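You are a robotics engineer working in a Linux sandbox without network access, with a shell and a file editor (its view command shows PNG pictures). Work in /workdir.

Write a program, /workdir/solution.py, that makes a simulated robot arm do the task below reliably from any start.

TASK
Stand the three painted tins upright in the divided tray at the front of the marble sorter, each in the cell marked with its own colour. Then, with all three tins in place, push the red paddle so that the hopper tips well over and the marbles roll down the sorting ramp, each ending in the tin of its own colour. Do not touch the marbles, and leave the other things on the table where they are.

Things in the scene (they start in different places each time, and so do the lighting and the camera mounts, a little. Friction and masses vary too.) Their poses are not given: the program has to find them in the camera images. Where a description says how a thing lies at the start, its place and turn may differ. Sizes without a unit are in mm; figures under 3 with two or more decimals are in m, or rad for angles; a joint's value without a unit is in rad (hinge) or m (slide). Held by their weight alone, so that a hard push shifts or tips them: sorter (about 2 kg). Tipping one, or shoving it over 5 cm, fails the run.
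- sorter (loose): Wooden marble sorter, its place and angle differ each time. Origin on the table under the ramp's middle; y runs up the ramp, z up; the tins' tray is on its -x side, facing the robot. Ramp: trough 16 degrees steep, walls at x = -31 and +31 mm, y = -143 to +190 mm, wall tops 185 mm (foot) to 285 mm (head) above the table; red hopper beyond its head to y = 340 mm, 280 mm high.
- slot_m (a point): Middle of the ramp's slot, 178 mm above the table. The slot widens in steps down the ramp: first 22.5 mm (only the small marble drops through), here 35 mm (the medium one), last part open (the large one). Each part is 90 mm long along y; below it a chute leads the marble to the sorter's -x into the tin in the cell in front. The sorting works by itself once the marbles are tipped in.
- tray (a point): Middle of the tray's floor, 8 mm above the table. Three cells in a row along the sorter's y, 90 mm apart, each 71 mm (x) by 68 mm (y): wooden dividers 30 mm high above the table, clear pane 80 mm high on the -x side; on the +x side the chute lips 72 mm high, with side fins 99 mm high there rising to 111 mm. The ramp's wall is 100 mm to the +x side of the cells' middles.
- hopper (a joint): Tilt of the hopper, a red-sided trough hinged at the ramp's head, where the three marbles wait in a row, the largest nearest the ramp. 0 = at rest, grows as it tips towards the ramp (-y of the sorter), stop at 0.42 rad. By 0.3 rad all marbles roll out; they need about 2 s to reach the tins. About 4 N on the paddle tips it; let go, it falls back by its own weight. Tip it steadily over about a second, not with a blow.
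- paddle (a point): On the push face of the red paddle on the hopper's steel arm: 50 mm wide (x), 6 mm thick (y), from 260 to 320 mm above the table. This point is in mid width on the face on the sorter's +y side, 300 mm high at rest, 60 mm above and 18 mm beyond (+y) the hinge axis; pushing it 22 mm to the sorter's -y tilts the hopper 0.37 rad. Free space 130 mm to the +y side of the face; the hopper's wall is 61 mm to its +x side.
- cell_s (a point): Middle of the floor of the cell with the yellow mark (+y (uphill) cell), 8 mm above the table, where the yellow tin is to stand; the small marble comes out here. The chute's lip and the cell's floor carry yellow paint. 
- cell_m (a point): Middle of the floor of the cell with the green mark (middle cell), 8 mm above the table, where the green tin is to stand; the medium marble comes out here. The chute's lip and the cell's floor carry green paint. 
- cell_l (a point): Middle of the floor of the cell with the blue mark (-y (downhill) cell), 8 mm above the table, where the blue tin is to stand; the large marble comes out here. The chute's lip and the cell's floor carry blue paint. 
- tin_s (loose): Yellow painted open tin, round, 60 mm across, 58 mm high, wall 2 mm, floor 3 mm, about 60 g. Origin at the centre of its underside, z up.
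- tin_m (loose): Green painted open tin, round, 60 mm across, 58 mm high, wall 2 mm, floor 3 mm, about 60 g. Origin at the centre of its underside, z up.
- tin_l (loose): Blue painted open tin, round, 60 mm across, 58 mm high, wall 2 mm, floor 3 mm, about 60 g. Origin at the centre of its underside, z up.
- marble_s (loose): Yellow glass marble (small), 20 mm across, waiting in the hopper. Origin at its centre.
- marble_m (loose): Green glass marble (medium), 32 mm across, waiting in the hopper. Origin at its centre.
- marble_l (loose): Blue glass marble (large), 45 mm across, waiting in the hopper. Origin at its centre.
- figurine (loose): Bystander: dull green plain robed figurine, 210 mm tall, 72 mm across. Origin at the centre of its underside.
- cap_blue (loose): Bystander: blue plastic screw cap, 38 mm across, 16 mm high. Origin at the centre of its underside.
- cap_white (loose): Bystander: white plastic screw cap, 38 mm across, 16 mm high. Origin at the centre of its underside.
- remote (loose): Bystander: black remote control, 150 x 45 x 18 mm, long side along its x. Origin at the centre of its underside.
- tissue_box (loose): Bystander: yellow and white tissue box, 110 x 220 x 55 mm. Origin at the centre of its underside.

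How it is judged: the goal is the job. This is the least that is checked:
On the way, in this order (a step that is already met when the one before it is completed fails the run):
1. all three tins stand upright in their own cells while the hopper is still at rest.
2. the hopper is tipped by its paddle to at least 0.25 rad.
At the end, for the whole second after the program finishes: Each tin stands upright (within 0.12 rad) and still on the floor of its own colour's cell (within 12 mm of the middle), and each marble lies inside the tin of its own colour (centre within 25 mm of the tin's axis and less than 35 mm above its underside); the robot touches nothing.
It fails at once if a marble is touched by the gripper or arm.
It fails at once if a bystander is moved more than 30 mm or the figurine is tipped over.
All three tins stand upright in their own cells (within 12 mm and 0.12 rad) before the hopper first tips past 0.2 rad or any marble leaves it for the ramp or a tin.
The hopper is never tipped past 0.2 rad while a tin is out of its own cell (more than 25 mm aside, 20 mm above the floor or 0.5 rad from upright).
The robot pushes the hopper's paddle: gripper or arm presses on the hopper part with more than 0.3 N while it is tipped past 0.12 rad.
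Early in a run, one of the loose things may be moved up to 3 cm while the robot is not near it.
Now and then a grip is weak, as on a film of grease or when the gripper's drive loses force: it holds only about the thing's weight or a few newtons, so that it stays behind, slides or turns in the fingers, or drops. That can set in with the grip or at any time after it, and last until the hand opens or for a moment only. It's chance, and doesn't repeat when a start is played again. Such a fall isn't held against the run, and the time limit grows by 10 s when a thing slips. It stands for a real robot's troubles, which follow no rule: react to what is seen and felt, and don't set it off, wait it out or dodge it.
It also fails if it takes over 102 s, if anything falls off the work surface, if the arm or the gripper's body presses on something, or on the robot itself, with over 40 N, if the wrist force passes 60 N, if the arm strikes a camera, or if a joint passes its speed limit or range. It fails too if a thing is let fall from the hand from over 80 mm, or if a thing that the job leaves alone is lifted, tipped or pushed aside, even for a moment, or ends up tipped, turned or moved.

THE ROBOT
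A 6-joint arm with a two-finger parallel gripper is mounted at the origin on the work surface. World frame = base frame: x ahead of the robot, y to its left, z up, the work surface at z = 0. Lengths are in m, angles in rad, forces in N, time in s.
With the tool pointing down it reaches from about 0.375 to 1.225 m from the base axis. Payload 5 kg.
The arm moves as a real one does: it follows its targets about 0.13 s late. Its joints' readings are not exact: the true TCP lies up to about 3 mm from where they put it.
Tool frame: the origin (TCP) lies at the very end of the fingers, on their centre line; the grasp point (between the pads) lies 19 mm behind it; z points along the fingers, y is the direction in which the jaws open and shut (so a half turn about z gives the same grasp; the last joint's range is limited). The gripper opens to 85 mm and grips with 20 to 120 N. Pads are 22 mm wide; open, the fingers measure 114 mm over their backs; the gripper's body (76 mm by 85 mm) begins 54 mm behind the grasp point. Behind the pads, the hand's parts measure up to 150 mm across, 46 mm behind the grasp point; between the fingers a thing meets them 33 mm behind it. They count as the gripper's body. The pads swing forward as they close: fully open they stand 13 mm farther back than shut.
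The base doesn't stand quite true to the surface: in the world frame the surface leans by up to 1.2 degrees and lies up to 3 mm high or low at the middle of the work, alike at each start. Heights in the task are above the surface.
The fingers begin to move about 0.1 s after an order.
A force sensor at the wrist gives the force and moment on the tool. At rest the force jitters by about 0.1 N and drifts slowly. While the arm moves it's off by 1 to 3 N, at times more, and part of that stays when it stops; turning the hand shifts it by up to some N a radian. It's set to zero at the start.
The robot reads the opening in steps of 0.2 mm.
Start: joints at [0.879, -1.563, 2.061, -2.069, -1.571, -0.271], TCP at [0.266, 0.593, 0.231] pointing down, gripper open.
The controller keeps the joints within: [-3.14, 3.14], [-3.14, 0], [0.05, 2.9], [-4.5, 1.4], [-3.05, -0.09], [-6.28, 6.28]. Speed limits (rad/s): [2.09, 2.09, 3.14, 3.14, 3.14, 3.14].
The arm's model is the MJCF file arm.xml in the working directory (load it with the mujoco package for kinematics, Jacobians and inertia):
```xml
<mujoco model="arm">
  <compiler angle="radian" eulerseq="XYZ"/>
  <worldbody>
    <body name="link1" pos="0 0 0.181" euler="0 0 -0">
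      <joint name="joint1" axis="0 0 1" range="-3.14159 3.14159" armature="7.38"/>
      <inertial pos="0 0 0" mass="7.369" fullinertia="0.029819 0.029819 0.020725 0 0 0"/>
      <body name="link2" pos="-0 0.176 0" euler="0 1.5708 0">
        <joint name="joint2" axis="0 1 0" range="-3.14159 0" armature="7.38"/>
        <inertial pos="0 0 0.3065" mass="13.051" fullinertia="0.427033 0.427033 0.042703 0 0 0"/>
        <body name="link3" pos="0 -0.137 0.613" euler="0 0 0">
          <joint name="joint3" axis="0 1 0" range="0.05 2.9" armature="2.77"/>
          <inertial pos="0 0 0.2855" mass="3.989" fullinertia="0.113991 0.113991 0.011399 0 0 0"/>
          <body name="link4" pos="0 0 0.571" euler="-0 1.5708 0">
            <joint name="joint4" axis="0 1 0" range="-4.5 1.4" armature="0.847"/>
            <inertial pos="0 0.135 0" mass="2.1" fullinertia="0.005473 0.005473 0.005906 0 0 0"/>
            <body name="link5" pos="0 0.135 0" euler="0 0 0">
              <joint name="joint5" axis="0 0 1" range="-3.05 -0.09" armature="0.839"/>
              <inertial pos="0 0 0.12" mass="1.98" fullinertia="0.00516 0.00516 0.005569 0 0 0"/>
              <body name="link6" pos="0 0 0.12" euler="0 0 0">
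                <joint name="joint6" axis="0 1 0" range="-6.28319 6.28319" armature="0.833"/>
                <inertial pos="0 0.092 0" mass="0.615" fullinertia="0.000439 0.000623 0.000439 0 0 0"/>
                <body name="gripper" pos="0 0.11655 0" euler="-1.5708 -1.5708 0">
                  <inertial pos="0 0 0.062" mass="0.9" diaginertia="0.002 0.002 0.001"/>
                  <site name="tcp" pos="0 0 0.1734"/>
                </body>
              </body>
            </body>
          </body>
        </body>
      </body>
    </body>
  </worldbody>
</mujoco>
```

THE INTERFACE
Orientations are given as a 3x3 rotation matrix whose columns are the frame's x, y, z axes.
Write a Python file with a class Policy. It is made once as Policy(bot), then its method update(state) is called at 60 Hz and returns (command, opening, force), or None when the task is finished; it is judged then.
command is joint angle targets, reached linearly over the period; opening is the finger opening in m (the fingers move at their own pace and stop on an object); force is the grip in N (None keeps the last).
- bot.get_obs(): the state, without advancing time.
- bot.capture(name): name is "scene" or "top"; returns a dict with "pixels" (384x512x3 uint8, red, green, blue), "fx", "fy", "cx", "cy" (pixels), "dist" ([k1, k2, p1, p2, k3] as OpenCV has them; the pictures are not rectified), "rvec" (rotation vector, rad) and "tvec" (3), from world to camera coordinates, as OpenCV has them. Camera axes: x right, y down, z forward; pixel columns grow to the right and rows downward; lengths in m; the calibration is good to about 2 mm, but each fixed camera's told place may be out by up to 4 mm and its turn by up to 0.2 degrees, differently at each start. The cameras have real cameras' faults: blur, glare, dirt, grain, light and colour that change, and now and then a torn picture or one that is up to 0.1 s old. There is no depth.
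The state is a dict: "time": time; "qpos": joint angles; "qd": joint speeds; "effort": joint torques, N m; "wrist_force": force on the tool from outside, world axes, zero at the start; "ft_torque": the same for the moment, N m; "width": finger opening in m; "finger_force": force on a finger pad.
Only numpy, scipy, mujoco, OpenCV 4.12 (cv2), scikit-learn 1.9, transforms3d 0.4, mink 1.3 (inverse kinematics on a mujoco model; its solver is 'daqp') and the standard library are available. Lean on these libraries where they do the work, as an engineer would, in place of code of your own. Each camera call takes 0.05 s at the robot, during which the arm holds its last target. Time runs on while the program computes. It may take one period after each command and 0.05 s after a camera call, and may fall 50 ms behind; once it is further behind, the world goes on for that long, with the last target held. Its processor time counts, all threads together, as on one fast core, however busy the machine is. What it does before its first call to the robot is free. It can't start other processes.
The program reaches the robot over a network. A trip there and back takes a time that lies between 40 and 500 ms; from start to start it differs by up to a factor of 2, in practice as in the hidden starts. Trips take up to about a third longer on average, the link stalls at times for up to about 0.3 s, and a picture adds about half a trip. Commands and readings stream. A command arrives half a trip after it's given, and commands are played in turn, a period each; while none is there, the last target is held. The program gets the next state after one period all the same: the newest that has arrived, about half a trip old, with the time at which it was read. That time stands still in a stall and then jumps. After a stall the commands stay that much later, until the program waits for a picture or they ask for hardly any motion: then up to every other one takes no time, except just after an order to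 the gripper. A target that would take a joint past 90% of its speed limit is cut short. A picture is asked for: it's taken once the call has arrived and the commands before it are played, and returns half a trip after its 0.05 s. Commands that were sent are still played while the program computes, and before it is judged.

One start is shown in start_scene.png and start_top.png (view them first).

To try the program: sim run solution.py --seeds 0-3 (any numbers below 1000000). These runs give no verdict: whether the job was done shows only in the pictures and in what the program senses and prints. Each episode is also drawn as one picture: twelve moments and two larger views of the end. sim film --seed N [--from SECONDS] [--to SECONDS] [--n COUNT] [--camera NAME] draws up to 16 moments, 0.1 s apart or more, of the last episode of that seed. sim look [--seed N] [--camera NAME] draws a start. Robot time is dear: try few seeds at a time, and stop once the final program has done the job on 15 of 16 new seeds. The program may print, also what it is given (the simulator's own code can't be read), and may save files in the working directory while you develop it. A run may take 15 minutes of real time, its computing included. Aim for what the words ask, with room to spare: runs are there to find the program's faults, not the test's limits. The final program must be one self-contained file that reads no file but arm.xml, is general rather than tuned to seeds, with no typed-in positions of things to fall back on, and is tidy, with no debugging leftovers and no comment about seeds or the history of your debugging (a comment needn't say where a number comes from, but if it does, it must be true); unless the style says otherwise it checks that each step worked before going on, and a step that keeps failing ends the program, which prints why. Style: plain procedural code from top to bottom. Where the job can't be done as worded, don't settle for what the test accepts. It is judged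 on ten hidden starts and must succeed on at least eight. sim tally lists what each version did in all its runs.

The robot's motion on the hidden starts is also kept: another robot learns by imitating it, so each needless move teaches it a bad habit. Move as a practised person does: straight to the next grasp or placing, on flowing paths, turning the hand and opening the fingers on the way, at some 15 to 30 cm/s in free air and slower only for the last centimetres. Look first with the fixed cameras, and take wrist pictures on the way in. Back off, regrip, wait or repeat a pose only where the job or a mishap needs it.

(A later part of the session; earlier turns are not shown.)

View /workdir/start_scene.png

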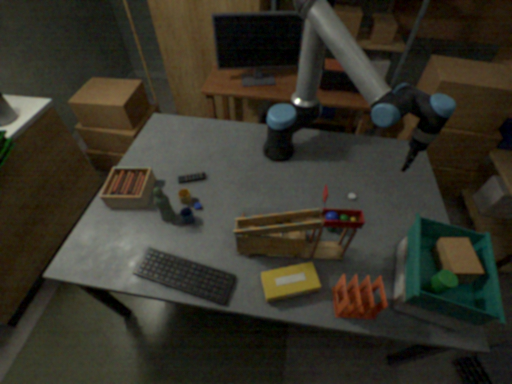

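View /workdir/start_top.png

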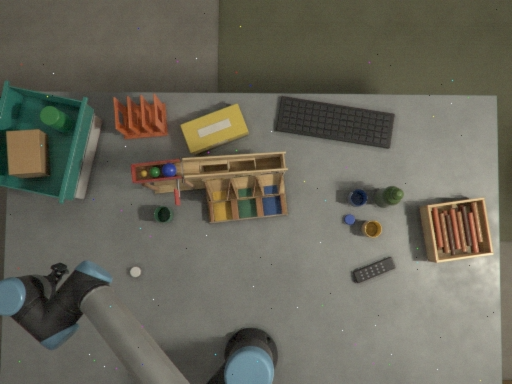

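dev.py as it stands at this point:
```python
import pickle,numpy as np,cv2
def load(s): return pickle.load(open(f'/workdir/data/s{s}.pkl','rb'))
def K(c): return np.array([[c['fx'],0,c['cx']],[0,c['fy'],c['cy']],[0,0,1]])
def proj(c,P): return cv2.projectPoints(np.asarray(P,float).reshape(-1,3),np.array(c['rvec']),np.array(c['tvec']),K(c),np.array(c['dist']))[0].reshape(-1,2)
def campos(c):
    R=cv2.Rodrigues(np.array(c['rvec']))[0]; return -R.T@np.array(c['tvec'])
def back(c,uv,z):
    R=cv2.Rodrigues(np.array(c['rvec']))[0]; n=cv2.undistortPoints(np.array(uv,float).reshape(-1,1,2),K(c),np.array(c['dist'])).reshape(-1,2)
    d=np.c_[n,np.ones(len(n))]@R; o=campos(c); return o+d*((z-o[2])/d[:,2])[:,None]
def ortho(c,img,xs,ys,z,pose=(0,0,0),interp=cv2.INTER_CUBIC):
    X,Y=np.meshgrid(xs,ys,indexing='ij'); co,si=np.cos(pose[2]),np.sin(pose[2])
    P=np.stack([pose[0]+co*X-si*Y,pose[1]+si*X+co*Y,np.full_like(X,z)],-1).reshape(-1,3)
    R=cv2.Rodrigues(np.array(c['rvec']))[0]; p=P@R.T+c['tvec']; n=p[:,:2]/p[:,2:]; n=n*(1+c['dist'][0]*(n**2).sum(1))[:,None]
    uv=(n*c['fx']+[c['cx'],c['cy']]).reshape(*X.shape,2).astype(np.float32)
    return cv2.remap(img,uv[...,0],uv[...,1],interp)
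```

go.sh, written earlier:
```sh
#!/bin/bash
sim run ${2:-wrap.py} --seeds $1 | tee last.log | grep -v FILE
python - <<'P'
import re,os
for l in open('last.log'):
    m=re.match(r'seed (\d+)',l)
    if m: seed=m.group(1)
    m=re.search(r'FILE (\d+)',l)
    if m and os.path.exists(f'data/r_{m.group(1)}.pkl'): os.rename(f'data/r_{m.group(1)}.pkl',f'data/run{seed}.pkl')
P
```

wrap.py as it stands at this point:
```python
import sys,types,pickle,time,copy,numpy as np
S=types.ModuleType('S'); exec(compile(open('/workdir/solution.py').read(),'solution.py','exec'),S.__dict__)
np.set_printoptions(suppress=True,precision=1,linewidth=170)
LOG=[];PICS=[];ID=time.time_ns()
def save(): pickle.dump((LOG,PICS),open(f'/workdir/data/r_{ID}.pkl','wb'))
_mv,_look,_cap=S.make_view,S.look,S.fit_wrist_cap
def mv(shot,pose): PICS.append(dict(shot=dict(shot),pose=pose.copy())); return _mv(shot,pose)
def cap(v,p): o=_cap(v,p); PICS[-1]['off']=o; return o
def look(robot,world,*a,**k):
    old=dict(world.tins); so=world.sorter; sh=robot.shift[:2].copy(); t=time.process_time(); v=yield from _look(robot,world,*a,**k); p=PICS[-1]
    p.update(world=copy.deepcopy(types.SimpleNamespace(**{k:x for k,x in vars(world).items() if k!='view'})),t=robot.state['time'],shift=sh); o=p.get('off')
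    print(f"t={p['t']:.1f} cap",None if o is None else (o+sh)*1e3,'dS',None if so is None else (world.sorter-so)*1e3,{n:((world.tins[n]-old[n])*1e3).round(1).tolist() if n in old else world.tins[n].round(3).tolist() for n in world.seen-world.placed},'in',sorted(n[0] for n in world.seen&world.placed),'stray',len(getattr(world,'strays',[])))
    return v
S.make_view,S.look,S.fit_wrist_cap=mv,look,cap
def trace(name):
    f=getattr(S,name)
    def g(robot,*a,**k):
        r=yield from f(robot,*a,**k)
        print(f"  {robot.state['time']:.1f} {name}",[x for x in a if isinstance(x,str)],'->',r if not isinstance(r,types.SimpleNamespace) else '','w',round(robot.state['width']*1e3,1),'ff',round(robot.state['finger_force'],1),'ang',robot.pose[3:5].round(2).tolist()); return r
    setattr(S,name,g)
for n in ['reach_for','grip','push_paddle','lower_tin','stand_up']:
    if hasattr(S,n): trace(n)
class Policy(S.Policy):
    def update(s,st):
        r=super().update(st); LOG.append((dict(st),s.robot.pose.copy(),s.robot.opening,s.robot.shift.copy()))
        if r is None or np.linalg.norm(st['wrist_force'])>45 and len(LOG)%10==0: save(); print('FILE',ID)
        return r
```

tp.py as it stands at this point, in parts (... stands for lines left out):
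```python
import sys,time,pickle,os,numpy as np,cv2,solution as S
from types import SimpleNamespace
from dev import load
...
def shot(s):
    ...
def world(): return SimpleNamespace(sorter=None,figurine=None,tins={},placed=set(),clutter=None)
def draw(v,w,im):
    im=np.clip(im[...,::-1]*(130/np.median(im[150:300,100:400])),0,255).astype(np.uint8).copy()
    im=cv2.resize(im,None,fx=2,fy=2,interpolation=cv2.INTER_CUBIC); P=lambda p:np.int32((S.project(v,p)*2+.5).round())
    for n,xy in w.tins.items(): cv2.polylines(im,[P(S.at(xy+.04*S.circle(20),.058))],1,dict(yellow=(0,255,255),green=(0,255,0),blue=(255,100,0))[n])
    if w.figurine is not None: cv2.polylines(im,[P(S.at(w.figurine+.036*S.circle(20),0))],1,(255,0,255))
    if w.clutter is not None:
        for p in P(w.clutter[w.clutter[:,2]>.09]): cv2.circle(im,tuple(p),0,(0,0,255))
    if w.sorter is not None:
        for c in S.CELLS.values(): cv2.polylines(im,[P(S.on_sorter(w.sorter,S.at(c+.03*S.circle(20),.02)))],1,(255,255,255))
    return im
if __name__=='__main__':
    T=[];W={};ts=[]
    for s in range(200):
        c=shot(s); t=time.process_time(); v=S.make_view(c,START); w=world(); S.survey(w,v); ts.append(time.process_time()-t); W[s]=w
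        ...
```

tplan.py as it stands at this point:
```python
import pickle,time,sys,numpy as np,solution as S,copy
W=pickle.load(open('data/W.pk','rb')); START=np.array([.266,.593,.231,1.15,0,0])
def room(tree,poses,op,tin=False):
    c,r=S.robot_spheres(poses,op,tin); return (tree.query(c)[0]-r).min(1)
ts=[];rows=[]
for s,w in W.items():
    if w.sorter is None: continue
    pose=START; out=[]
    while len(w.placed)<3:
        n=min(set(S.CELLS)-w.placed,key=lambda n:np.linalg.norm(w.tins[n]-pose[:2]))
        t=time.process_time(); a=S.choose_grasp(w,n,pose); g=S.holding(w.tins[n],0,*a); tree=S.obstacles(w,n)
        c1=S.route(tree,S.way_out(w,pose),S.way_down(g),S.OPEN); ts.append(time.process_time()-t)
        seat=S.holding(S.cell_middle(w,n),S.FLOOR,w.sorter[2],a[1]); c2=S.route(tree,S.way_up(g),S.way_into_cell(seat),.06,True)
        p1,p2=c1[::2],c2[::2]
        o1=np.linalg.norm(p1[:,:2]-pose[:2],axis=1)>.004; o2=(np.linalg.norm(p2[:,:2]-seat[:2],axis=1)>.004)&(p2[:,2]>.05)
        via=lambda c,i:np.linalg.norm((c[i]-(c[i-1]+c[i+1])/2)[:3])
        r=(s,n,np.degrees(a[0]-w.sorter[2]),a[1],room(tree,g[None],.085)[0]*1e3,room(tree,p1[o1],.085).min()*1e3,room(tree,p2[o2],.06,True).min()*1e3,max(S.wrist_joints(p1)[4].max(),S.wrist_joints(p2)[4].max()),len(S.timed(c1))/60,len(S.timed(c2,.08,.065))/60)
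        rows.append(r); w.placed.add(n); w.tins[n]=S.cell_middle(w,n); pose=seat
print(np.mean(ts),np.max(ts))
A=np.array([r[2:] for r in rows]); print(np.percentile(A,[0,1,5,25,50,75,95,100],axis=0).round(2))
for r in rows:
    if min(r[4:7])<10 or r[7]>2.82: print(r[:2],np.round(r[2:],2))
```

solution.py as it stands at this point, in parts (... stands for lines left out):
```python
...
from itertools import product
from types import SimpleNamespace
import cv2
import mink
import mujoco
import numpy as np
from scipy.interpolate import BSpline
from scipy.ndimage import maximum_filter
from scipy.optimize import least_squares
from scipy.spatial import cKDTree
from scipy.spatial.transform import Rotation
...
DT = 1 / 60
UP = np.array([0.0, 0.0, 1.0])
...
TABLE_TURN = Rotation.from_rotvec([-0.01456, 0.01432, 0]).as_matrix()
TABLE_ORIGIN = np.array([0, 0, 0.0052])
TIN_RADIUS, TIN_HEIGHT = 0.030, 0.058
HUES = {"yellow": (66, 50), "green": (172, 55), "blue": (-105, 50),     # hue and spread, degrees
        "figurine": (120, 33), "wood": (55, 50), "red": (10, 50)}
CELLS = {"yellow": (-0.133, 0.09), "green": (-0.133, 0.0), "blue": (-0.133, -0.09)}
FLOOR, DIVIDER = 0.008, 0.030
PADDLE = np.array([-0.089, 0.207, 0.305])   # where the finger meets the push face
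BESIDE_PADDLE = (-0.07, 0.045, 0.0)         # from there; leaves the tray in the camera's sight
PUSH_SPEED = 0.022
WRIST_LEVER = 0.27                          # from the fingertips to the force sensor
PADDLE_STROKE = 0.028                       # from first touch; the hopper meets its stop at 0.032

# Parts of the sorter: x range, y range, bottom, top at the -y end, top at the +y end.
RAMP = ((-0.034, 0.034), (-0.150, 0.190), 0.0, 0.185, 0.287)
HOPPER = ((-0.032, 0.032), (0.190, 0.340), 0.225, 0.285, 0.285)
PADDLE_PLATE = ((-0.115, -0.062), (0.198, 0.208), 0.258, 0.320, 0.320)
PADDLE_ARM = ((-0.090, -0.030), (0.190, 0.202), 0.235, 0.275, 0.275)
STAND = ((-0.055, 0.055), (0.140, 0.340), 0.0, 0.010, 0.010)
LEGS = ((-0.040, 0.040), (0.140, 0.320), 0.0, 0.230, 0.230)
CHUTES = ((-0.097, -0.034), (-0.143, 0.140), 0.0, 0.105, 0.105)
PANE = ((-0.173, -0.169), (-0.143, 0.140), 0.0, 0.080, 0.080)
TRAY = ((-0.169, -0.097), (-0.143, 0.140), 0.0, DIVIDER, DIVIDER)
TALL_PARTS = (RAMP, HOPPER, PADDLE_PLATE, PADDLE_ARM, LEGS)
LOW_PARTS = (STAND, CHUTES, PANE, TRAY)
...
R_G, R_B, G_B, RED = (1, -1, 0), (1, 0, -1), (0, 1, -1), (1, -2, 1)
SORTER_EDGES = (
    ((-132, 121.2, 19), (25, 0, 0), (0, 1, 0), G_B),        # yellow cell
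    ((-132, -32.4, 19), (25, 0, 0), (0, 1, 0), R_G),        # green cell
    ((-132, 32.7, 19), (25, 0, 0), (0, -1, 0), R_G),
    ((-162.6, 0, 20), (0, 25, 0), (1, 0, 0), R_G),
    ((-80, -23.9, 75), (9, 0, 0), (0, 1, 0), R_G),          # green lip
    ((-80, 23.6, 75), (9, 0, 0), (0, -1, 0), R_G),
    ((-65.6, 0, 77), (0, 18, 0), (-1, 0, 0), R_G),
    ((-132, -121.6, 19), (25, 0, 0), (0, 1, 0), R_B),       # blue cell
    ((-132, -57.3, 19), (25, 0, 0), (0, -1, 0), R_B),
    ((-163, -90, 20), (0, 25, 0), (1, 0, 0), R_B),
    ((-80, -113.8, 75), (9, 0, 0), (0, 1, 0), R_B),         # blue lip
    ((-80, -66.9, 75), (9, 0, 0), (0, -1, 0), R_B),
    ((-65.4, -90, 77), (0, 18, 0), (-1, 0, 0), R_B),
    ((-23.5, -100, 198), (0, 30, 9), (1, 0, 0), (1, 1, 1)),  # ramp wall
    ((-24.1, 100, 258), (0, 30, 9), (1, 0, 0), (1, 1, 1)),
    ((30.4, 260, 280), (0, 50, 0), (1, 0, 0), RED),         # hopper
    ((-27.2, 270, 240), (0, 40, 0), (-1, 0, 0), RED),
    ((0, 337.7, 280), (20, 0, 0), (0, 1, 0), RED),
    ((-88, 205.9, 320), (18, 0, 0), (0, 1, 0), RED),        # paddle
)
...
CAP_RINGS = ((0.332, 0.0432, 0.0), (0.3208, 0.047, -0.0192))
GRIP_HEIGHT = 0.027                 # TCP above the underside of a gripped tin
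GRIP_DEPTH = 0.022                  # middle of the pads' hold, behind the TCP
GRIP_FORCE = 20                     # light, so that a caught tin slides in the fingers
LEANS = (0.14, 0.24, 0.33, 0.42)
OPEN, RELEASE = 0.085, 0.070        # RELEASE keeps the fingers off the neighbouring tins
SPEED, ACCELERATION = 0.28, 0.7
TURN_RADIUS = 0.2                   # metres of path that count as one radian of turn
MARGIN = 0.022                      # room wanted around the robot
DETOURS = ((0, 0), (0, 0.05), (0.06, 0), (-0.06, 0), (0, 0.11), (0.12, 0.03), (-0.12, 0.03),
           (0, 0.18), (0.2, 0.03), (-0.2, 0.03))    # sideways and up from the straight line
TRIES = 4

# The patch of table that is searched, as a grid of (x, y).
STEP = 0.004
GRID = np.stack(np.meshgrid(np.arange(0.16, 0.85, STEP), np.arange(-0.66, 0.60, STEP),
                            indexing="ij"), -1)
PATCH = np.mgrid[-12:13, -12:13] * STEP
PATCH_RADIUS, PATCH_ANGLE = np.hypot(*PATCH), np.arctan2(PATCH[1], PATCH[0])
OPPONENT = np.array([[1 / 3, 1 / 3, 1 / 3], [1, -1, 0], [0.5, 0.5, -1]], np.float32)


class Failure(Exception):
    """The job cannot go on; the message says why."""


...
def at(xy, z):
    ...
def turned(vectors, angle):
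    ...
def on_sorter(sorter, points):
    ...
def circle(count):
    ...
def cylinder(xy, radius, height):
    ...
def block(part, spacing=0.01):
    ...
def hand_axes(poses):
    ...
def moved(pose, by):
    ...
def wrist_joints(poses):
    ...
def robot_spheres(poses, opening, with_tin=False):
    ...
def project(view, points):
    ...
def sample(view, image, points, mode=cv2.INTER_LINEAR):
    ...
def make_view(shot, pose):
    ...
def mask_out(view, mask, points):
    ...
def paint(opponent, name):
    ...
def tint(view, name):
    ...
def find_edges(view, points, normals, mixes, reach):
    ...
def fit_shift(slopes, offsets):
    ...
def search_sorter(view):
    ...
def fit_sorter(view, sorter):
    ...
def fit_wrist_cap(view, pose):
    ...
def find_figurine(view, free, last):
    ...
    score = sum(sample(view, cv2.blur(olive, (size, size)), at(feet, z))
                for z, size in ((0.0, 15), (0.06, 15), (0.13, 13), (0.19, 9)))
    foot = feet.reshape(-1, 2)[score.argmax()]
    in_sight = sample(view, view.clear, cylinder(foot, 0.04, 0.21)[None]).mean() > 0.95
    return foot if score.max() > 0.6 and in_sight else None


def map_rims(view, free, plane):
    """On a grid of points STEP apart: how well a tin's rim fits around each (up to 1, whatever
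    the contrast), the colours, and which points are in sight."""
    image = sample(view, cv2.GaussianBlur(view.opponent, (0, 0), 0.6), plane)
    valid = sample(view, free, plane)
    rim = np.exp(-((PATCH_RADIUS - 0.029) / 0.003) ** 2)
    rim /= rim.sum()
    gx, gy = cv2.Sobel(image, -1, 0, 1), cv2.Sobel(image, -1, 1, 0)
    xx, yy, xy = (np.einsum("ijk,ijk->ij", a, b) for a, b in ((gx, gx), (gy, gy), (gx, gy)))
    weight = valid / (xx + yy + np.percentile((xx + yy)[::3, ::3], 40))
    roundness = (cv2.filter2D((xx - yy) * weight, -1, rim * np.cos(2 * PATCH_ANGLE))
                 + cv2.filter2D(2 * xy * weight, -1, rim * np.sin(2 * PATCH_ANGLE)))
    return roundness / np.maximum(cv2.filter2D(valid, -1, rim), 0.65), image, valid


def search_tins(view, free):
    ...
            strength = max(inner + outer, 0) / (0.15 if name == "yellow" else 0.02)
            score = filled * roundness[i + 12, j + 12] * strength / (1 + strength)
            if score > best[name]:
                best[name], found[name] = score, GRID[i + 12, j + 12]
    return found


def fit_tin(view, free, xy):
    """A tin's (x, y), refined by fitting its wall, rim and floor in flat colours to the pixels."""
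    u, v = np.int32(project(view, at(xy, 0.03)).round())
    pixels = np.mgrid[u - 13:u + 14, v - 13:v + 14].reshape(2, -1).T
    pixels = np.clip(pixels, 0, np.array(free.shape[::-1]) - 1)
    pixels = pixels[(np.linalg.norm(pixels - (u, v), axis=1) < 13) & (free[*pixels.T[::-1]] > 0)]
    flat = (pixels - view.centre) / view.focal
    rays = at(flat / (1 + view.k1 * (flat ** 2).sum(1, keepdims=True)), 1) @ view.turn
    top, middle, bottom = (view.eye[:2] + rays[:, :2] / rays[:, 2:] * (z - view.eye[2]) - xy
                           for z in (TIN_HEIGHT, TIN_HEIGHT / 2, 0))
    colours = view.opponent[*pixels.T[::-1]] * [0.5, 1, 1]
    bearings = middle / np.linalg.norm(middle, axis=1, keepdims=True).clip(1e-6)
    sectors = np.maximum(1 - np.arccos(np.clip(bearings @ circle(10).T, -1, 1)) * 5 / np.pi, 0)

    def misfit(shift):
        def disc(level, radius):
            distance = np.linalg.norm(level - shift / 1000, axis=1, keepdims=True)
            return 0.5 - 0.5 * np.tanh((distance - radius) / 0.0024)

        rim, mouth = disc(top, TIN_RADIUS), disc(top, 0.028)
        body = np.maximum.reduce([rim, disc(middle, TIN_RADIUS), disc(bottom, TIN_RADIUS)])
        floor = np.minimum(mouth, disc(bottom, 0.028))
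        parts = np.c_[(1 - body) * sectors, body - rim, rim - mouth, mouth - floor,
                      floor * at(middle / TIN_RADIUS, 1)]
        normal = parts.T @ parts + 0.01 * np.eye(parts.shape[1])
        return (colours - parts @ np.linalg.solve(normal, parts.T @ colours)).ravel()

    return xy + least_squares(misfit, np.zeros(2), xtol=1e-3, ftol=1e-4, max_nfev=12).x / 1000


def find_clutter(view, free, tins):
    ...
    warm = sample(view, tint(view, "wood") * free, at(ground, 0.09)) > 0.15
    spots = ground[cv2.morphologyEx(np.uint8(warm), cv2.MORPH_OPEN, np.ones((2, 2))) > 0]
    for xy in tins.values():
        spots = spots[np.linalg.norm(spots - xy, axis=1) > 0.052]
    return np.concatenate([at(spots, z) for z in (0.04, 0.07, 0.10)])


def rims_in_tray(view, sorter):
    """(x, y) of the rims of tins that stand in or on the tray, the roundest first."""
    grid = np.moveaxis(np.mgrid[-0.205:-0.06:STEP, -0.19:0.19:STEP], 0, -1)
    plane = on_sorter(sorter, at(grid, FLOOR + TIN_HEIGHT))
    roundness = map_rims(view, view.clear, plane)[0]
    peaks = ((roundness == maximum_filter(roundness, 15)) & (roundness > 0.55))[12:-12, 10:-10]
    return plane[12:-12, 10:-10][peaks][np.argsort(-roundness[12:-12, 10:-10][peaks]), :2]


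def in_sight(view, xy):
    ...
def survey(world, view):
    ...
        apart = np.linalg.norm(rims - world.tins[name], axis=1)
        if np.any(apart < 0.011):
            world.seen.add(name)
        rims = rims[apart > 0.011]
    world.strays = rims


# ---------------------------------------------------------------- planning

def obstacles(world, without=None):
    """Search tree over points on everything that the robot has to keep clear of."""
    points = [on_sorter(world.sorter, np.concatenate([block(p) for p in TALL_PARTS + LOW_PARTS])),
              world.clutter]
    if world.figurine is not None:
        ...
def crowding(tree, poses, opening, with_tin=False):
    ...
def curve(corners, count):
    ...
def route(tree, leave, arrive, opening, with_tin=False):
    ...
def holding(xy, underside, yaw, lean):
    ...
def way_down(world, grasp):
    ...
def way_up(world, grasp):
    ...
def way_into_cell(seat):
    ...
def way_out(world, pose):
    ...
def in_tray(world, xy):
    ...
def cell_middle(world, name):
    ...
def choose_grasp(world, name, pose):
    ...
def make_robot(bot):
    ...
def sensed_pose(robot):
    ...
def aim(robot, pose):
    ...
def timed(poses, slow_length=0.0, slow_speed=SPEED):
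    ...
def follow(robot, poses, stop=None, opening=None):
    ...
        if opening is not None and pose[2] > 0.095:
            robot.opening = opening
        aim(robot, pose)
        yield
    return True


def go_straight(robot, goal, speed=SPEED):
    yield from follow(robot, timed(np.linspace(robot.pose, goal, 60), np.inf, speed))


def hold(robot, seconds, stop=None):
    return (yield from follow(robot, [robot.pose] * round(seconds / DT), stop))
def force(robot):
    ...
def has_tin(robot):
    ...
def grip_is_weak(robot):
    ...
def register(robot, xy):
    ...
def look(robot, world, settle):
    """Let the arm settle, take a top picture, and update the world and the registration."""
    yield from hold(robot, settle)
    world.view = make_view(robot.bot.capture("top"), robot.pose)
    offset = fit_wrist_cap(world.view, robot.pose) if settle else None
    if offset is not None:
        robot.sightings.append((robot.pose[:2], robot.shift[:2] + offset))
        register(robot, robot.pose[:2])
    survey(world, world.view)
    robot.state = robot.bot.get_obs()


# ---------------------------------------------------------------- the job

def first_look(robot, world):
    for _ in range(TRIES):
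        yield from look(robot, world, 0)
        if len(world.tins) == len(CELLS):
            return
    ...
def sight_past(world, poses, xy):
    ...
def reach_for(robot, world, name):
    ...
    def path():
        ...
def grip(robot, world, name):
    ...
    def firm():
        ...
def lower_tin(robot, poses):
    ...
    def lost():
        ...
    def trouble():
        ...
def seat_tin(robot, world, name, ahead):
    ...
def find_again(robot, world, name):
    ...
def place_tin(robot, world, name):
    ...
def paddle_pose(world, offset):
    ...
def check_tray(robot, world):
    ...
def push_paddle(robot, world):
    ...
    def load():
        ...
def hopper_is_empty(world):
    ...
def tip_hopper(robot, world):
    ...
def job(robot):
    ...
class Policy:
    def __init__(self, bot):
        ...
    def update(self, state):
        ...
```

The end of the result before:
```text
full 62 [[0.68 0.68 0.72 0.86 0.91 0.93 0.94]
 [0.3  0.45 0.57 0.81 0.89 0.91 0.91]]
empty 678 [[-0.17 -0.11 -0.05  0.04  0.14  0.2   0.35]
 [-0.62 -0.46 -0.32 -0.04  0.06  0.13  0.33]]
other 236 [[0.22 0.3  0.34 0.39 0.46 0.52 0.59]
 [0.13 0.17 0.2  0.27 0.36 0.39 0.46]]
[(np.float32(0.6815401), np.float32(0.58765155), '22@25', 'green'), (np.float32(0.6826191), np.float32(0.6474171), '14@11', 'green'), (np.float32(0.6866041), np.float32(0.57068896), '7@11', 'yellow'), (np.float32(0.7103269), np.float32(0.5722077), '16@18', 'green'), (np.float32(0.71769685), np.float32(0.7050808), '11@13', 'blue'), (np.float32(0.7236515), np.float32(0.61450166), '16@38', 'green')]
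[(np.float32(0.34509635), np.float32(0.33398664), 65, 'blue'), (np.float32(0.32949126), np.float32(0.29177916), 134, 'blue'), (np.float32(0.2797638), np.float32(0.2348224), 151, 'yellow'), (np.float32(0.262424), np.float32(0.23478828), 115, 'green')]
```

```bash
cd /workdir; cat > t8.py <<'E'
import pickle,glob,numpy as np,cv2,solution as S
from dev import load
def shifts(a,b):
    g=[cv2.Sobel(cv2.GaussianBlur(np.log(x.astype(np.float32).mean(2)+5),(0,0),1),-1,1,0) for x in (a,b)]; out=[]
    for r in range(90,380,16):
        A,B=g[0][r:r+16],g[1][r:r+16]; c=[(A[:,20:-20]*np.roll(B,k,1)[:,20:-20]).sum() for k in range(-15,16)]; c=np.array(c)/np.linalg.norm(A)/np.linalg.norm(B); out.append(c.argmax()-15 if c.max()>.5 else 0)
    return np.array(out)
n=0;fp=0
for f in sorted(glob.glob('data/run*.pkl')):
    P=pickle.load(open(f,'rb'))[1]
    for p in P[1:]:
        s=shifts(P[0]['shot']['pixels'],p['shot']['pixels']); n+=1
        if s.any(): print('torn?',f,p.get('t'),s)
        w=p['world']; v=S.make_view(p['shot'],p['pose']); free=v.clear.copy()
        for part in S.TALL_PARTS+S.LOW_PARTS: S.mask_out(v,free,S.on_sorter(w.sorter,S.block(part,1)))
        S.mask_out(v,free,S.cylinder(w.figurine,.025,.21))
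        for k,xy in S.search_tins(v,free).items():
            if np.linalg.norm(xy-w.tins.get(k,0))>.02: print('false',f,p['t'],k,xy)
for s in list(range(24))+[36,72,187]:
    d=load(s); x=shifts(d[0]['pixels'],d[1]['pixels']); n+=1
    if x.any(): print('torn?',s,x)
print(n)
E
OMP_NUM_THREADS=1 python t8.py
```

```text
torn? data/run0.pkl 2.4833 [ 0  0  0  0  0  0  0  0  0  0  0  0  0  0  0  0 -2  0  0]
false data/run0.pkl 4.475 green [ 0.548 -0.42 ]
torn? data/run0.pkl 8.3417 [0 0 0 0 0 0 0 0 0 0 0 0 0 0 0 0 0 1 1]
false data/run0.pkl 19.0333 green [ 0.548 -0.416]
false data/run0.pkl 25.8167 green [ 0.544 -0.416]
false data/run0.pkl 31.6583 green [ 0.548 -0.42 ]
false data/run14.pkl 11.0333 green [ 0.56  -0.468]
false data/run14.pkl 14.8 yellow [0.8   0.004]
false data/run14.pkl 24.675 yellow [0.8   0.004]
false data/run14.pkl 30.3583 blue [0.536 0.192]
torn? data/run16.pkl 13.9167 [0 0 0 0 0 0 0 0 0 0 0 0 0 0 0 0 0 1 0]
torn? data/run16.pkl 28.05 [0 0 0 0 0 0 0 0 0 0 0 0 0 0 0 0 0 1 0]
torn? data/run22.pkl 2.125 [ 0  0  0  0  0  0  0  0  0  0  0  0  0  0  0  0  0 -1  0]
torn? data/run22.pkl 7.975 [0 0 0 0 0 0 0 0 0 0 0 0 0 0 0 0 0 2 4]
torn? data/run7.pkl 22.1667 [0 0 0 0 0 0 0 0 0 0 0 0 0 0 0 0 0 1 3]
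85
```

```bash
cd /workdir; python - <<'E'
s=open('solution.py').read()
a=s.index('def map_rims'); b=s.index('def fit_tin')
s=s[:a]+'''def search_tins(view, free, plausible):
    """Rough places of upright tins on the table, by colour: rims of the right size, however faint,
    that are filled with paint and pass plausible(colour, xy)."""
    plane = at(GRID, TIN_HEIGHT)
    image = sample(view, cv2.GaussianBlur(view.opponent, (0, 0), 0.6), plane)
    valid = sample(view, free, plane)
    x, y = np.mgrid[-12:13, -12:13] * STEP
    radius, angle = np.hypot(x, y), np.arctan2(y, x)
    rim = np.exp(-((radius - 0.029) / 0.003) ** 2)
    rim /= rim.sum()
    gx, gy = cv2.Sobel(image, -1, 0, 1), cv2.Sobel(image, -1, 1, 0)
    xx, yy, xy = (np.einsum("ijk,ijk->ij", a, b) for a, b in ((gx, gx), (gy, gy), (gx, gy)))
    weight = valid / (xx + yy + np.percentile((xx + yy)[::3, ::3], 40))
    roundness = (cv2.filter2D((xx - yy) * weight, -1, rim * np.cos(2 * angle))
                 + cv2.filter2D(2 * xy * weight, -1, rim * np.sin(2 * angle)))
    roundness /= np.maximum(cv2.filter2D(valid, -1, rim), 0.65)

    peaks = (roundness == maximum_filter(roundness, 5)) & (roundness > 0.58)
    found, best = {}, dict.fromkeys(CELLS, 0.25)
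    for i, j in np.argwhere(peaks[12:-12, 12:-12]) + 12:
        window = np.s_[i - 12:i + 13, j - 12:j + 13]
        core, wall, outside = (image[window][(valid[window] > 0.9) & (radius >= a) & (radius < b)]
                               for a, b in ((0, 0.016), (0.021, 0.027), (0.038, 0.048)))
        if min(len(core), len(wall), len(outside)) < 15:
            continue
        table = np.median(outside / outside[:, :1].clip(0.05), 0)
        core, wall = (p - p[:, :1] * table for p in (core, wall))
        for name in CELLS:
            inner, outer = paint(core.mean(0), name), paint(wall.mean(0), name)
            filled = np.median(paint(wall, name)) > 0.4 * inner - 0.01
            strength = max(inner + outer, 0) / (0.15 if name == "yellow" else 0.02)
            score = filled * roundness[i, j] * strength / (1 + strength)
            if score > best[name] and plausible(name, GRID[i, j]):
                best[name], found[name] = score, GRID[i, j]
    return found


'''+s[b:]
s=s.replace("PATCH = np.mgrid[-12:13, -12:13] * STEP\nPATCH_RADIUS, PATCH_ANGLE = np.hypot(*PATCH), np.arctan2(PATCH[1], PATCH[0])\n","")
a=s.index('def rims_in_tray'); b=s.index('# ---------------------------------------------------------------- planning')
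s=s[:a]+'''def best_rim(world, xs, ys):
    """The (x, y) over a patch of the tray where a thin bright ring of a tin's size fits best, and
    how well (about 0 for bare tray, up to 1). Tins already placed elsewhere are passed over."""
    view = world.view
    patch = np.mgrid[xs[0]:xs[1]:0.003, ys[0]:ys[1]:0.003].reshape(2, -1).T
    centres = on_sorter(world.sorter, at(patch, FLOOR + TIN_HEIGHT))
    spokes = turned(at(circle(24), 0), world.sorter[2])
    grey = view.opponent[..., 0].copy()
    inside, rim, outside = (sample(view, grey, centres[:, None] + r * spokes, cv2.INTER_CUBIC)
                            for r in (0.0235, 0.0287, 0.034))
    corners = np.abs(circle(24)).min(1) > 0.4
    steps = np.c_[rim - inside, (rim - outside)[:, corners]]
    scores = np.tanh(steps / (0.4 * np.sqrt((steps ** 2).mean(1, keepdims=True)) + 1e-4)).mean(1)
    return centres[scores.argmax(), :2], scores.max()


def stands_in_cell(world, name):
    x, y = CELLS[name]
    return best_rim(world, (x - 0.006, x + 0.007), (y - 0.006, y + 0.007))[1] > 0.5


def find_in_tray(world):
    """(x, y) of a tin that stands in or on the tray beside those that are placed, or None."""
    strips = [y for y in np.arange(-0.125, 0.126, 0.01)
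              if all(abs(y - CELLS[name][1]) > 0.05 for name in world.placed)]
    xy, score = max((best_rim(world, (-0.151, -0.114), (y - 0.005, y + 0.005)) for y in strips),
                    key=lambda found: found[1])
    return xy if score > 0.62 else None


def survey(world):
    """Update what the newest picture shows of the sorter, the figurine and the tins on the table.
    A tin counts as seen unless it is hidden or has just been found to have moved."""
    def plausible(name, xy):
        if name in world.tins:
            return name not in world.placed and np.linalg.norm(xy - world.tins[name]) < 0.045
        return ((world.figurine is None or np.linalg.norm(xy - world.figurine) > 0.055)
                and (world.clutter is None
                     or np.all(np.linalg.norm(world.clutter[:, :2] - xy, axis=1) > 0.025)))

    view, last = world.view, world.sorter
    world.seen = set()
    sorter = None if last is None else fit_sorter(view, last)
    if sorter is None:
        sorter = fit_sorter(view, search_sorter(view))
    if sorter is not None:
        stayed = last is not None and np.all(np.abs(sorter - last) < (0.002, 0.002, 0.01))
        world.sorter = 0.7 * last + 0.3 * sorter if stayed else sorter
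    elif last is None:
        return

    free = view.clear.copy()
    for part in TALL_PARTS + LOW_PARTS:
        mask_out(view, free, on_sorter(world.sorter, block(part, 1)))
    figurine = find_figurine(view, free, world.figurine)
    if figurine is not None:
        world.figurine = figurine
    if world.figurine is not None:
        mask_out(view, free, cylinder(world.figurine, 0.025, 0.21))

    for name, rough in search_tins(view, free, plausible).items():
        xy = fit_tin(view, free, rough)
        before = world.tins.get(name, xy)
        if np.linalg.norm(xy - before) < 0.003:
            xy = (xy + before) / 2
            world.seen.add(name)
        world.tins[name] = xy
    for name in world.placed:
        world.tins[name] = cell_middle(world, name)
    if world.clutter is None and len(world.tins) == len(CELLS):
        world.clutter = find_clutter(view, cv2.erode(free, np.ones((5, 5))), world.tins)


'''+s[b:]
s=s.replace(" Tins already placed elsewhere are passed over.","")
s=s.replace("survey(world, world.view)","survey(world)")

a=s.index('# ---------------------------------------------------------------- the job'); b=s.index('class Policy')
s=s[:a]+'''# ---------------------------------------------------------------- the tins

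def first_look(robot, world):
    for _ in range(TRIES):
        yield from look(robot, world, 0)
        if len(world.tins) == len(CELLS):
            return
    raise Failure("the sorter is not in sight" if world.sorter is None else
                  f"of the tins, only {sorted(world.tins)} are in sight")


def sight_past(world, poses, xy):
    """For each hand pose: by how much the camera's line of sight to a tin at xy misses the arm."""
    centres, radii = robot_spheres(poses, OPEN)
    sight = at(xy, TIN_HEIGHT) - world.view.eye
    apart = np.cross(centres - world.view.eye, sight / np.linalg.norm(sight))
    return (np.linalg.norm(apart, axis=2) - radii).min(1)


def reach_for(robot, world, name):
    """Bring the open fingers round a tin, with a look on the way if the tin's place or the arm's
    registration is still unsure. Returns False if the fingers land on something."""
    def path():
        register(robot, world.tins[name])
        grasp = choose_grasp(world, name, robot.pose)
        return route(obstacles(world, name), way_out(world, robot.pose), way_down(world, grasp),
                     OPEN)

    opening = RELEASE + 0.004 if in_tray(world, world.tins[name]) else OPEN
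    poses = path()
    if name not in world.seen or not robot.sightings:
        far = np.linalg.norm(poses[:, :3] - poses[-1, :3], axis=1) > 0.11
        good = far & (poses[:, 2] > 0.12) & (sight_past(world, poses, world.tins[name]) > 0.04)
        if good[3:].any():
            yield from follow(robot, timed(poses[:np.flatnonzero(good)[-1] + 1]), opening=opening)
            yield from look(robot, world, 0.2)
            poses = path()
    if (yield from follow(robot, timed(poses, 0.04, 0.08), opening=opening,
                          stop=lambda: np.linalg.norm(force(robot)) > 12)):
        return True
    yield from give_way(robot)
    return False


def grip(robot, world, name):
    """Shut the fingers on a tin, and look while they shut. Returns how far the tin's axis lies
    ahead of the TCP, or None if the pads have no firm hold of it."""
    def firm():
        return has_tin(robot) and not grip_is_weak(robot)

    robot.opening = 0.0
    xy = world.tins[name]
    yield from look(robot, world, 0.25)
    world.tins[name] = xy
    yield from hold(robot, 0.7, stop=firm)
    yaw = robot.pose[3]
    return (xy - robot.pose[:2]) @ [np.cos(yaw), np.sin(yaw)] if firm() else None


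def carry(robot, poses, unsure=False):
    """Carry the gripped tin along a path that ends in setting it down. Returns how far above the
    path's end it met something, 0 if it met nothing, or None if the hold on it failed."""
    def lost():
        just_lifted = np.linalg.norm(robot.pose[:3] - poses[0, :3]) < 0.04
        return not has_tin(robot) or just_lifted and grip_is_weak(robot)

    def trouble(limit=9):
        nonlocal unsure
        unsure |= (robot.state["finger_force"] < 0.8 * GRIP_FORCE
                   or abs(robot.state["width"] - width) > 0.0007)
        return lost() or np.linalg.norm(force(robot)) > limit

    width = robot.state["width"]
    ticks = timed(poses, 0.08, 0.065)
    landing = np.flatnonzero(np.linalg.norm(ticks[:, :3] - ticks[-1, :3], axis=1) > 0.028)[-1]
    through = yield from follow(robot, ticks[:landing], trouble)
    if through and unsure:
        # After a wavering grip the tin may hang low in the fingers, so it feels for the floor.
        through = yield from follow(robot, steady(robot.pose, ticks[-1], 0.008), lambda: trouble(6))
    elif through:
        through = yield from follow(robot, ticks[landing:], trouble)
    if through and (yield from hold(robot, 0.1, trouble)):
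        return 0.0
    if lost():
        return None
    yield from give_way(robot)
    return max(robot.pose[2] - poses[-1, 2], 0.0)


def seat_tin(robot, world, name, ahead):
    """Carry the gripped tin to its cell. If it is caught on the way in, put it back to be gripped
    afresh. Returns whether it went down between the dividers."""
    grasp, yaw = robot.pose, world.sorter[2]
    register(robot, cell_middle(world, name))
    xy = cell_middle(world, name) - ahead * np.array([np.cos(yaw), np.sin(yaw)])
    seat = np.r_[xy, FLOOR + GRIP_HEIGHT + 0.001, yaw, grasp[4], 0]
    tree = obstacles(world, name)
    short = yield from carry(robot, route(tree, way_up(world, robot.pose), way_into_cell(seat),
                                          2 * TIN_RADIUS, with_tin=True))
    if short is not None and short < DIVIDER - FLOOR - 0.004:
        return True
    print(f"The {name} tin slipped." if short is None else
          f"The {name} tin met something {short * 1000:.0f} mm early.")
    if short is not None and short > 0.035:
        clear = moved(robot.pose, max(0.17 - robot.pose[2], 0.02) * UP)
        back = route(tree, [robot.pose, (robot.pose + clear) / 2, clear],
                     way_up(world, grasp)[::-1], 2 * TIN_RADIUS, with_tin=True)
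        yield from carry(robot, back, unsure=True)
    world.tins[name] = sensed_pose(robot)[:2]
    return False


def find_again(robot, world, name):
    """After a mishap: open the hand, move it out of the camera's way, and find the tin."""
    world.mishap = True
    robot.opening = RELEASE if in_tray(world, robot.pose[:2]) else OPEN
    yield from hold(robot, 0.3)
    spot = world.tins.pop(name)
    for gap in (0.06, 0.12, 0.2):
        leave = way_out(world, robot.pose)
        start = np.r_[leave[-1][:2], max(leave[-1][2], 0.15), robot.pose[3:]]
        stops = np.array([moved(start, at(reach * way, 0))
                          for reach in np.arange(0.02, 0.4, 0.03) for way in circle(12)])
        tree = obstacles(world)
        costs = (np.linalg.norm(stops - start, axis=1) + crowding(tree, stops, OPEN)
                 + 10 * np.maximum(gap - sight_past(world, stops, spot), 0))
        yield from follow(robot, timed(route(tree, leave, [stops[costs.argmin()]], OPEN)))
        yield from look(robot, world, 0.3)
        if stands_in_cell(world, name):
            world.tins[name] = cell_middle(world, name)
            world.placed.add(name)
        elif name not in world.tins and (stray := find_in_tray(world)) is not None:
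            world.tins[name] = stray
            world.seen.add(name)
        if name in world.tins:
            return
    raise Failure(f"the {name} tin is not standing anywhere in sight")


def place_tin(robot, world, name):
    """One try at taking a tin to its cell."""
    if not (yield from reach_for(robot, world, name)):
        print(f"The fingers met something on the way to the {name} tin.")
    elif (ahead := (yield from grip(robot, world, name))) is None:
        print(f"No firm grip on the {name} tin.")
    elif (yield from seat_tin(robot, world, name, ahead)):
        robot.opening = RELEASE
        world.placed.add(name)
        yield from look(robot, world, 0.15)
        yield from hold(robot, 0.7, stop=lambda: robot.state["width"] > RELEASE - 0.003)
        return
    yield from find_again(robot, world, name)


# ---------------------------------------------------------------- the hopper

def paddle_pose(world, offset):
    return np.r_[on_sorter(world.sorter, PADDLE + offset), world.sorter[2], LEANS[0], 0]


def check_tray(robot, world):
    """Go beside the paddle, from where the camera sees the whole tray. Returns the tins that are
    not seen standing in their cells."""
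    beside = paddle_pose(world, BESIDE_PADDLE)
    poses = route(obstacles(world), way_out(world, robot.pose), [beside], 0.0)
    yield from follow(robot, timed(poses), opening=0.0)
    unseen = list(CELLS)
    for settle in (0.2, 0, 0):
        yield from look(robot, world, settle)
        unseen = [name for name in unseen if not stands_in_cell(world, name)]
        if not unseen:
            break
    return unseen


def push_paddle(robot, world):
    """Swing in behind the paddle and push it through its stroke with the back of a finger.
    Returns whether the finger met it."""
    def load():
        """The push, from the wrist's moment, which is steadier in motion than its force."""
        return (robot.state["ft_torque"] - unloaded) @ hinge / WRIST_LEVER

    def touching():
        return load() > 1.4 and np.linalg.norm((sensed_pose(robot) - corners[-1])[:3]) < 0.022

    register(robot, paddle_pose(world, 0)[:2])
    push, hinge = turned([(0, -1, 0), (1, 0, 0)], world.sorter[2])
    unloaded = np.array(robot.state["ft_torque"])
    corners = [robot.pose] + [paddle_pose(world, (0, y, 0)) for y in (0.045, 0.02, 0)]
    yield from follow(robot, timed(curve(corners, 200), 0.02, PUSH_SPEED), stop=touching)
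    if (yield from hold(robot, 0.6, stop=touching)):
        return False
    end = moved(robot.pose, ((sensed_pose(robot) - robot.pose)[:3] @ push + PADDLE_STROKE) * push)
    if not (yield from follow(robot, steady(robot.pose, end, PUSH_SPEED), stop=lambda: load() > 8)):
        yield from give_way(robot)
    yield from hold(robot, 1.0)
    return True


def hopper_is_empty(world):
    """Whether the green and blue marbles are gone; the yellow one is too like the wood to tell."""
    bed = on_sorter(world.sorter, np.linspace((0, 0.2, 0.27), (0, 0.32, 0.27), 30))[None]
    return all(sample(world.view, tint(world.view, name), bed).max() < 0.05
               for name in ("green", "blue"))


def tip_hopper(robot, world):
    """Push the paddle, let it back gently, and see that the marbles have left."""
    for _ in range(TRIES):
        pushed = yield from push_paddle(robot, world)
        corners = [paddle_pose(world, offset)
                   for offset in (BESIDE_PADDLE, (0, 0.045, 0), (0, 0.02, 0))] + [robot.pose]
        yield from follow(robot, timed(curve(corners, 200), 0.028, 0.04)[::-1])
        yield from look(robot, world, 0.2)
        if pushed and hopper_is_empty(world):
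            return
    raise Failure("marbles stay in the hopper" if pushed else "the finger does not meet the paddle")


# ---------------------------------------------------------------- the job

def job(robot):
    world = SimpleNamespace(view=None, sorter=None, figurine=None, clutter=None, tins={},
                            seen=set(), placed=set(), mishap=False)
    yield from first_look(robot, world)
    tries = dict.fromkeys(CELLS, 0)
    for _ in range(TRIES):
        while waiting := [name for name in CELLS if name not in world.placed]:
            name = min(waiting, key=lambda n: np.linalg.norm(world.tins[n] - robot.pose[:2]))
            tries[name] += 1
            if tries[name] > TRIES:
                raise Failure(f"the {name} tin did not get into its cell in {TRIES} tries")
            yield from place_tin(robot, world, name)
        unseen = yield from check_tray(robot, world)
        if not unseen:
            break
        if not world.mishap:
            print(f"The camera cannot make out {unseen}, but each tin went down in a firm grip.")
            break
        print(f"The {unseen[0]} tin is not seen in its cell.")
        world.placed.remove(unseen[0])
        yield from find_again(robot, world, unseen[0])
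    else:
        raise Failure(f"the {unseen[0]} tin is still not seen in its cell")
    yield from tip_hopper(robot, world)
    print("Done: the hopper has been tipped and is empty.")


'''+s[b:]
a=s.index('def go_straight'); b=s.index('def hold(')
s=s[:a]+'''def steady(start, end, speed):
    """One pose per period along a straight line, at a slow and even speed."""
    return np.linspace(start, end, int(np.linalg.norm((end - start)[:3]) / speed / DT) + 2)[1:]


def give_way(robot):
    """Take the target back to where the hand was stopped."""
    yield from follow(robot, np.linspace(robot.pose, sensed_pose(robot), 4)[1:])


'''+s[b:]
s=s.replace("PUSH_SPEED = 0.022","PUSH_SPEED = 0.025")
s=s.replace('''"""Let the arm settle, take a top picture, and update the world and the registration."""''','''"""Take a top picture and update the world from it; if the arm is given time to settle first,
    its registration as well."""''')
open('solution.py','w').write(s)
s=open('wrap.py').read()
s=s.replace("'lower_tin'","'carry'").replace("sorted(n[0] for n in world.seen&world.placed),'stray',len(getattr(world,'strays',[])))","''.join(n[0] for n in S.CELLS if world.sorter is not None and n in world.placed and S.stands_in_cell(world,n)))").replace("for n in world.seen-world.placed}","for n in world.tins if n not in world.placed and (n not in old or (old[n]!=world.tins[n]).any())}")
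open('wrap.py','w').write(s)
s=open('tp.py').read().replace("S.survey(w,v)","w.view=v; S.survey(w); w.view=None"); open('tp.py','w').write(s)
E
export OMP_NUM_THREADS=1; cp data/W.pk data/W0.pk; python tp.py | cut -c1-120; python -c "
import pickle,numpy as np
a,b=[pickle.load(open(f'data/{n}.pk','rb')) for n in ('W0','W')]
print([(s,n) for s in a for n in a[s].tins if n not in b[s].tins or np.linalg.norm(a[s].tins[n]-b[s].tins[n])>.002])"; python -c "import numpy;numpy.set_printoptions(suppress=True,linewidth=150);exec(open('tplan.py').read().replace('S.holding(w.tins[n],0,*a)','a').replace('a=S.choose_grasp(w,n,pose); g=a','g=S.choose_grasp(w,n,pose); a=g[3:5]').replace('way_down(g','way_down(w,g').replace('way_up(g','way_up(w,g'))"
```

```bash
cd /workdir; ./go.sh 19-22 | grep -v -e reach_for -e ' grip ' | cut -c1-170
```

```text
34 [ 5.96807404e-01 -1.02206526e-04  4.18589817e-02] [ 0.496 -0.464] {'blue': array([0.3  , 0.313]), 'green': array([ 0.
65 [ 0.58577223  0.07464862 -0.08807173] [ 0.532 -0.464] {'yellow': array([ 0.437, -0.175]), 'green': array([ 0.495, -0.
103 [ 0.61075725 -0.08222749  0.14364743] [ 0.664 -0.524] {'green': array([0.443, 0.252]), 'yellow': array([ 0.557, -0.4
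0.13012753810999986
[(65, 'blue')]
Traceback (most recent call last):
  File "<string>", line 1, in <module>
    import numpy;numpy.set_printoptions(suppress=True,linewidth=150);exec(open('tplan.py').read().replace('S.holding(w.tins[n],0,*a)','a').replace('a=S.choose_grasp(w,n,pose); g=a','g=S.choose_grasp(w,n,pose); a=g[3:5]').replace('way_down(g','way_down(w,g').replace('way_up(g','way_up(w,g'))
                                                                     ~~~~^^^^^^^^^^^^^^^^^^^^^^^^^^^^^^^^^^^^^^^^^^^^^^^^^^^^^^^^^^^^^^^^^^^^^^^^^^^^^^^^^^^^^^^^^^^^^^^^^^^^^^^^^^^^^^^^^^^^^^^^^^^^^^^^^^^^^^^^^^^^^^^^^^^^^^^^^^^^^^^^^^^^^^^^^^^^^^^^^^^^^^^^^^^^^^^^^^^^^^^^^^^^^^^^^^^^^^^^^^
  File "<string>", line 10, in <module>
  File "<string>", line 10, in <lambda>
KeyError: 'blue'
```

```text
seed 19: ran (31.71 s, 0.19 s of it while the program computed)
  peaks (forces smoothed over 0.04 s; joint_speed as a share of its limit): {'wrist_N': 6.41, 'joint_speed': 0.53}
  printed:
    t=0.2 cap None dS None {'yellow': [0.357, 0.29], 'blue': [0.518, -0.246], 'green': [0.675, -0.219]} in 
    t=2.2 cap [0.7 2.1] dS [-0.  -0.  -0.1] {'yellow': [0.0, -0.0], 'blue': [0.0, 0.0], 'green': [-28.5, 0.4]} in 
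    t=4.3 cap [1.  2.5] dS [0.  0.  0.2] {'blue': [-0.0, -0.0], 'green': [-0.1, 0.0]} in 
      7.5 carry [] -> 0.0 w 59.7 ff 21.8 ang [-0.13, 0.14]
    t=7.8 cap [2.3 4. ] dS [-0.  -0.1 -0.2] {'blue': [-0.0, 0.1], 'green': [0.0, -0.0]} in 
    t=11.0 cap None dS [0.  0.2 0.2] {'green': [0.0, -0.0]} in y
      14.1 carry [] -> 0.0 w 59.7 ff 21.7 ang [-0.13, 0.14]
    t=14.4 cap [3.7 4.8] dS [-0.1 -0.1 -0.2] {'green': [-0.0, -0.0]} in y
    t=18.1 cap [3.2 7. ] dS [0.1 0.1 0.4] {} in yb
      22.5 carry [] -> 0.0 w 59.5 ff 21.7 ang [-0.13, 0.42]
    t=22.8 cap [2.4 4.4] dS [-0.1 -0.1 -0.3] {} in yb
    t=25.2 cap [1.1 2.4] dS [ 0.  -0.1 -0.1] {} in ygb
      28.4 push_paddle [] -> True w -0.0 ff 0.7 ang [-0.13, 0.14]
    t=30.4 cap [1.2 3.1] dS [-0.1 -0.1 -0.4] {} in ygb
    Done: the hopper has been tipped and is empty.
seed 20: ran (32.38 s, 0.12 s of it while the program computed)
  peaks (forces smoothed over 0.04 s; joint_speed as a share of its limit): {'wrist_N': 6.1, 'joint_speed': 0.38}
  printed:
    t=0.2 cap None dS None {'green': [0.354, 0.386], 'yellow': [0.419, -0.381], 'blue': [0.443, -0.518]} in 
    t=1.9 cap [-2.5 -3.8] dS [0.  0.  0.1] {'green': [-0.0, -0.1], 'yellow': [-0.0, 0.0], 'blue': [0.1, 0.0]} in 
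    t=3.9 cap [-2.8 -4.1] dS [ 0. -0. -0.] {'yellow': [-19.1, -9.6], 'blue': [-0.2, -0.1]} in 
      7.8 carry [] -> 0.0 w 59.9 ff 21.8 ang [0.01, 0.14]
    t=8.1 cap [-0.9 -3. ] dS [ 0.  -0.1 -0. ] {'yellow': [-0.1, -0.0], 'blue': [-0.0, -0.0]} in 
    t=11.3 cap [ 0.2 -3.9] dS [-0.   0.   0.2] {'blue': [-0.0, -0.1]} in g
      15.1 carry [] -> 0.0 w 60.4 ff 21.8 ang [0.01, 0.14]
    t=15.4 cap [-1.5 -3.4] dS [ 0.  0. -0.] {'blue': [-0.0, 0.0]} in g
    t=19.4 cap [ 0.6 -6. ] dS [ 0.   0.  -0.2] {} in yg
      23.1 carry [] -> 0.0 w 59.1 ff 21.7 ang [0.01, 0.14]
    t=23.4 cap [-0.4 -3.1] dS [-0.   0.1 -0.1] {} in yg
    t=26.0 cap [-1.8 -3.2] dS [-0.  -0.1  0. ] {} in ygb
      29.1 push_paddle [] -> True w -0.0 ff 0.7 ang [0.01, 0.14]
    t=31.1 cap [-1.  -2.8] dS [-0.  -0.2 -0.5] {} in ygb
    Done: the hopper has been tipped and is empty.
seed 21: ran (37.0 s, 0.08 s of it while the program computed)
  peaks (forces smoothed over 0.04 s; joint_speed as a share of its limit): {'wrist_N': 31.82, 'joint_speed': 0.35}
  printed:
    t=0.2 cap None dS None {'blue': [0.339, 0.319], 'green': [0.458, -0.333], 'yellow': [0.508, -0.23]} in 
    t=2.0 cap [2.5 5.6] dS [-0.  -0.1 -0.2] {'blue': [-0.0, 0.1], 'green': [-0.0, -0.0], 'yellow': [-0.0, -0.0]} in 
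    t=4.0 cap [3.  5.9] dS [0.  0.  0.2] {'green': [-0.0, -0.0], 'yellow': [-0.0, -0.0]} in 
      11.0 carry [] -> 0.0 w 58.1 ff 28.9 ang [0.06, 0.14]
    t=11.4 cap [4.3 6.8] dS [-0. -0. -0.] {'green': [0.0, 0.1], 'yellow': [0.0, -0.0]} in 
    t=13.9 cap [4.3 6.6] dS [ 0.  -0.   0.3] {'green': [-0.0, -0.1]} in b
      20.4 carry [] -> 0.0018490693242706052 w 60.2 ff 26.5 ang [0.06, 0.14]
    t=20.8 cap [3.3 5.9] dS [0.1 0.  0.2] {'green': [-0.0, -0.0]} in b
    t=24.4 cap [4.3 6.9] dS [ 0.  -0.1  0. ] {} in yb
      27.8 carry [] -> 0.0 w 58.5 ff 21.7 ang [0.06, 0.14]
    t=28.2 cap [3.8 7.3] dS [-0.   0.  -0.2] {} in yb
    t=30.5 cap [2.8 4.6] dS [ 0.   0.  -0.1] {} in ygb
      33.7 push_paddle [] -> True w -0.0 ff 0.7 ang [0.06, 0.14]
    t=35.6 cap [3.1 5.2] dS [-0.  -0.  -0.2] {} in ygb
    Done: the hopper has been tipped and is empty.
seed 22: ran (30.98 s, 0.07 s of it while the program computed)
  peaks (forces smoothed over 0.04 s; joint_speed as a share of its limit): {'wrist_N': 6.32, 'joint_speed': 0.33}
  printed:
    t=0.3 cap None dS None {'yellow': [0.358, 0.324], 'blue': [0.374, -0.341], 'green': [0.517, -0.287]} in 
    t=2.1 cap [-1.2 -0.4] dS [ 0.  -0.1 -0.1] {'yellow': [-0.2, -0.0], 'blue': [0.4, -0.2], 'green': [-0.2, 0.0]} in 
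    t=4.2 cap [-0.9 -0.2] dS [-0. -0. -0.] {'blue': [-0.6, 0.2], 'green': [0.1, 0.0]} in 
      7.4 carry [] -> 0.0 w 60.4 ff 21.9 ang [0.04, 0.14]
    t=8.0 cap [-0.3  0.4] dS [ 0.  -0.   0.2] {'blue': [0.0, 0.0], 'green': [0.1, 0.0]} in 
    t=11.3 cap [-0.2  0.2] dS [-0.  -0.  -0.1] {'blue': [-0.1, -0.0]} in y
      14.5 carry [] -> 0.0 w 60.0 ff 21.8 ang [0.04, 0.14]
    t=14.9 cap [-0.2  0.5] dS [-0.   0.1 -0.2] {'blue': [0.4, -0.1]} in y
    t=18.2 cap [-0.2  0.6] dS [ 0.  -0.1  0. ] {} in yg
      21.4 carry [] -> 0.0 w 59.5 ff 21.7 ang [0.04, 0.14]
    t=21.8 cap [-0.6  0.2] dS [-0.1  0.  -0.5] {} in yg
    t=24.4 cap [-1.1 -0.7] dS [ 0.  -0.   0.1] {} in ygb
      27.6 push_paddle [] -> True w -0.0 ff 0.7 ang [0.04, 0.14]
    t=29.6 cap [-0.9 -0.4] dS [-0.1 -0.1 -0.6] {} in ygb
    Done: the hopper has been tipped and is empty.
seed 19 drawn, picture: /workdir/pics/film_47_19.png
seed 20 drawn, picture: /workdir/pics/film_47_20.png
seed 21 drawn, picture: /workdir/pics/film_47_21.png
seed 22 drawn, picture: /workdir/pics/film_47_22.png
4 run
```

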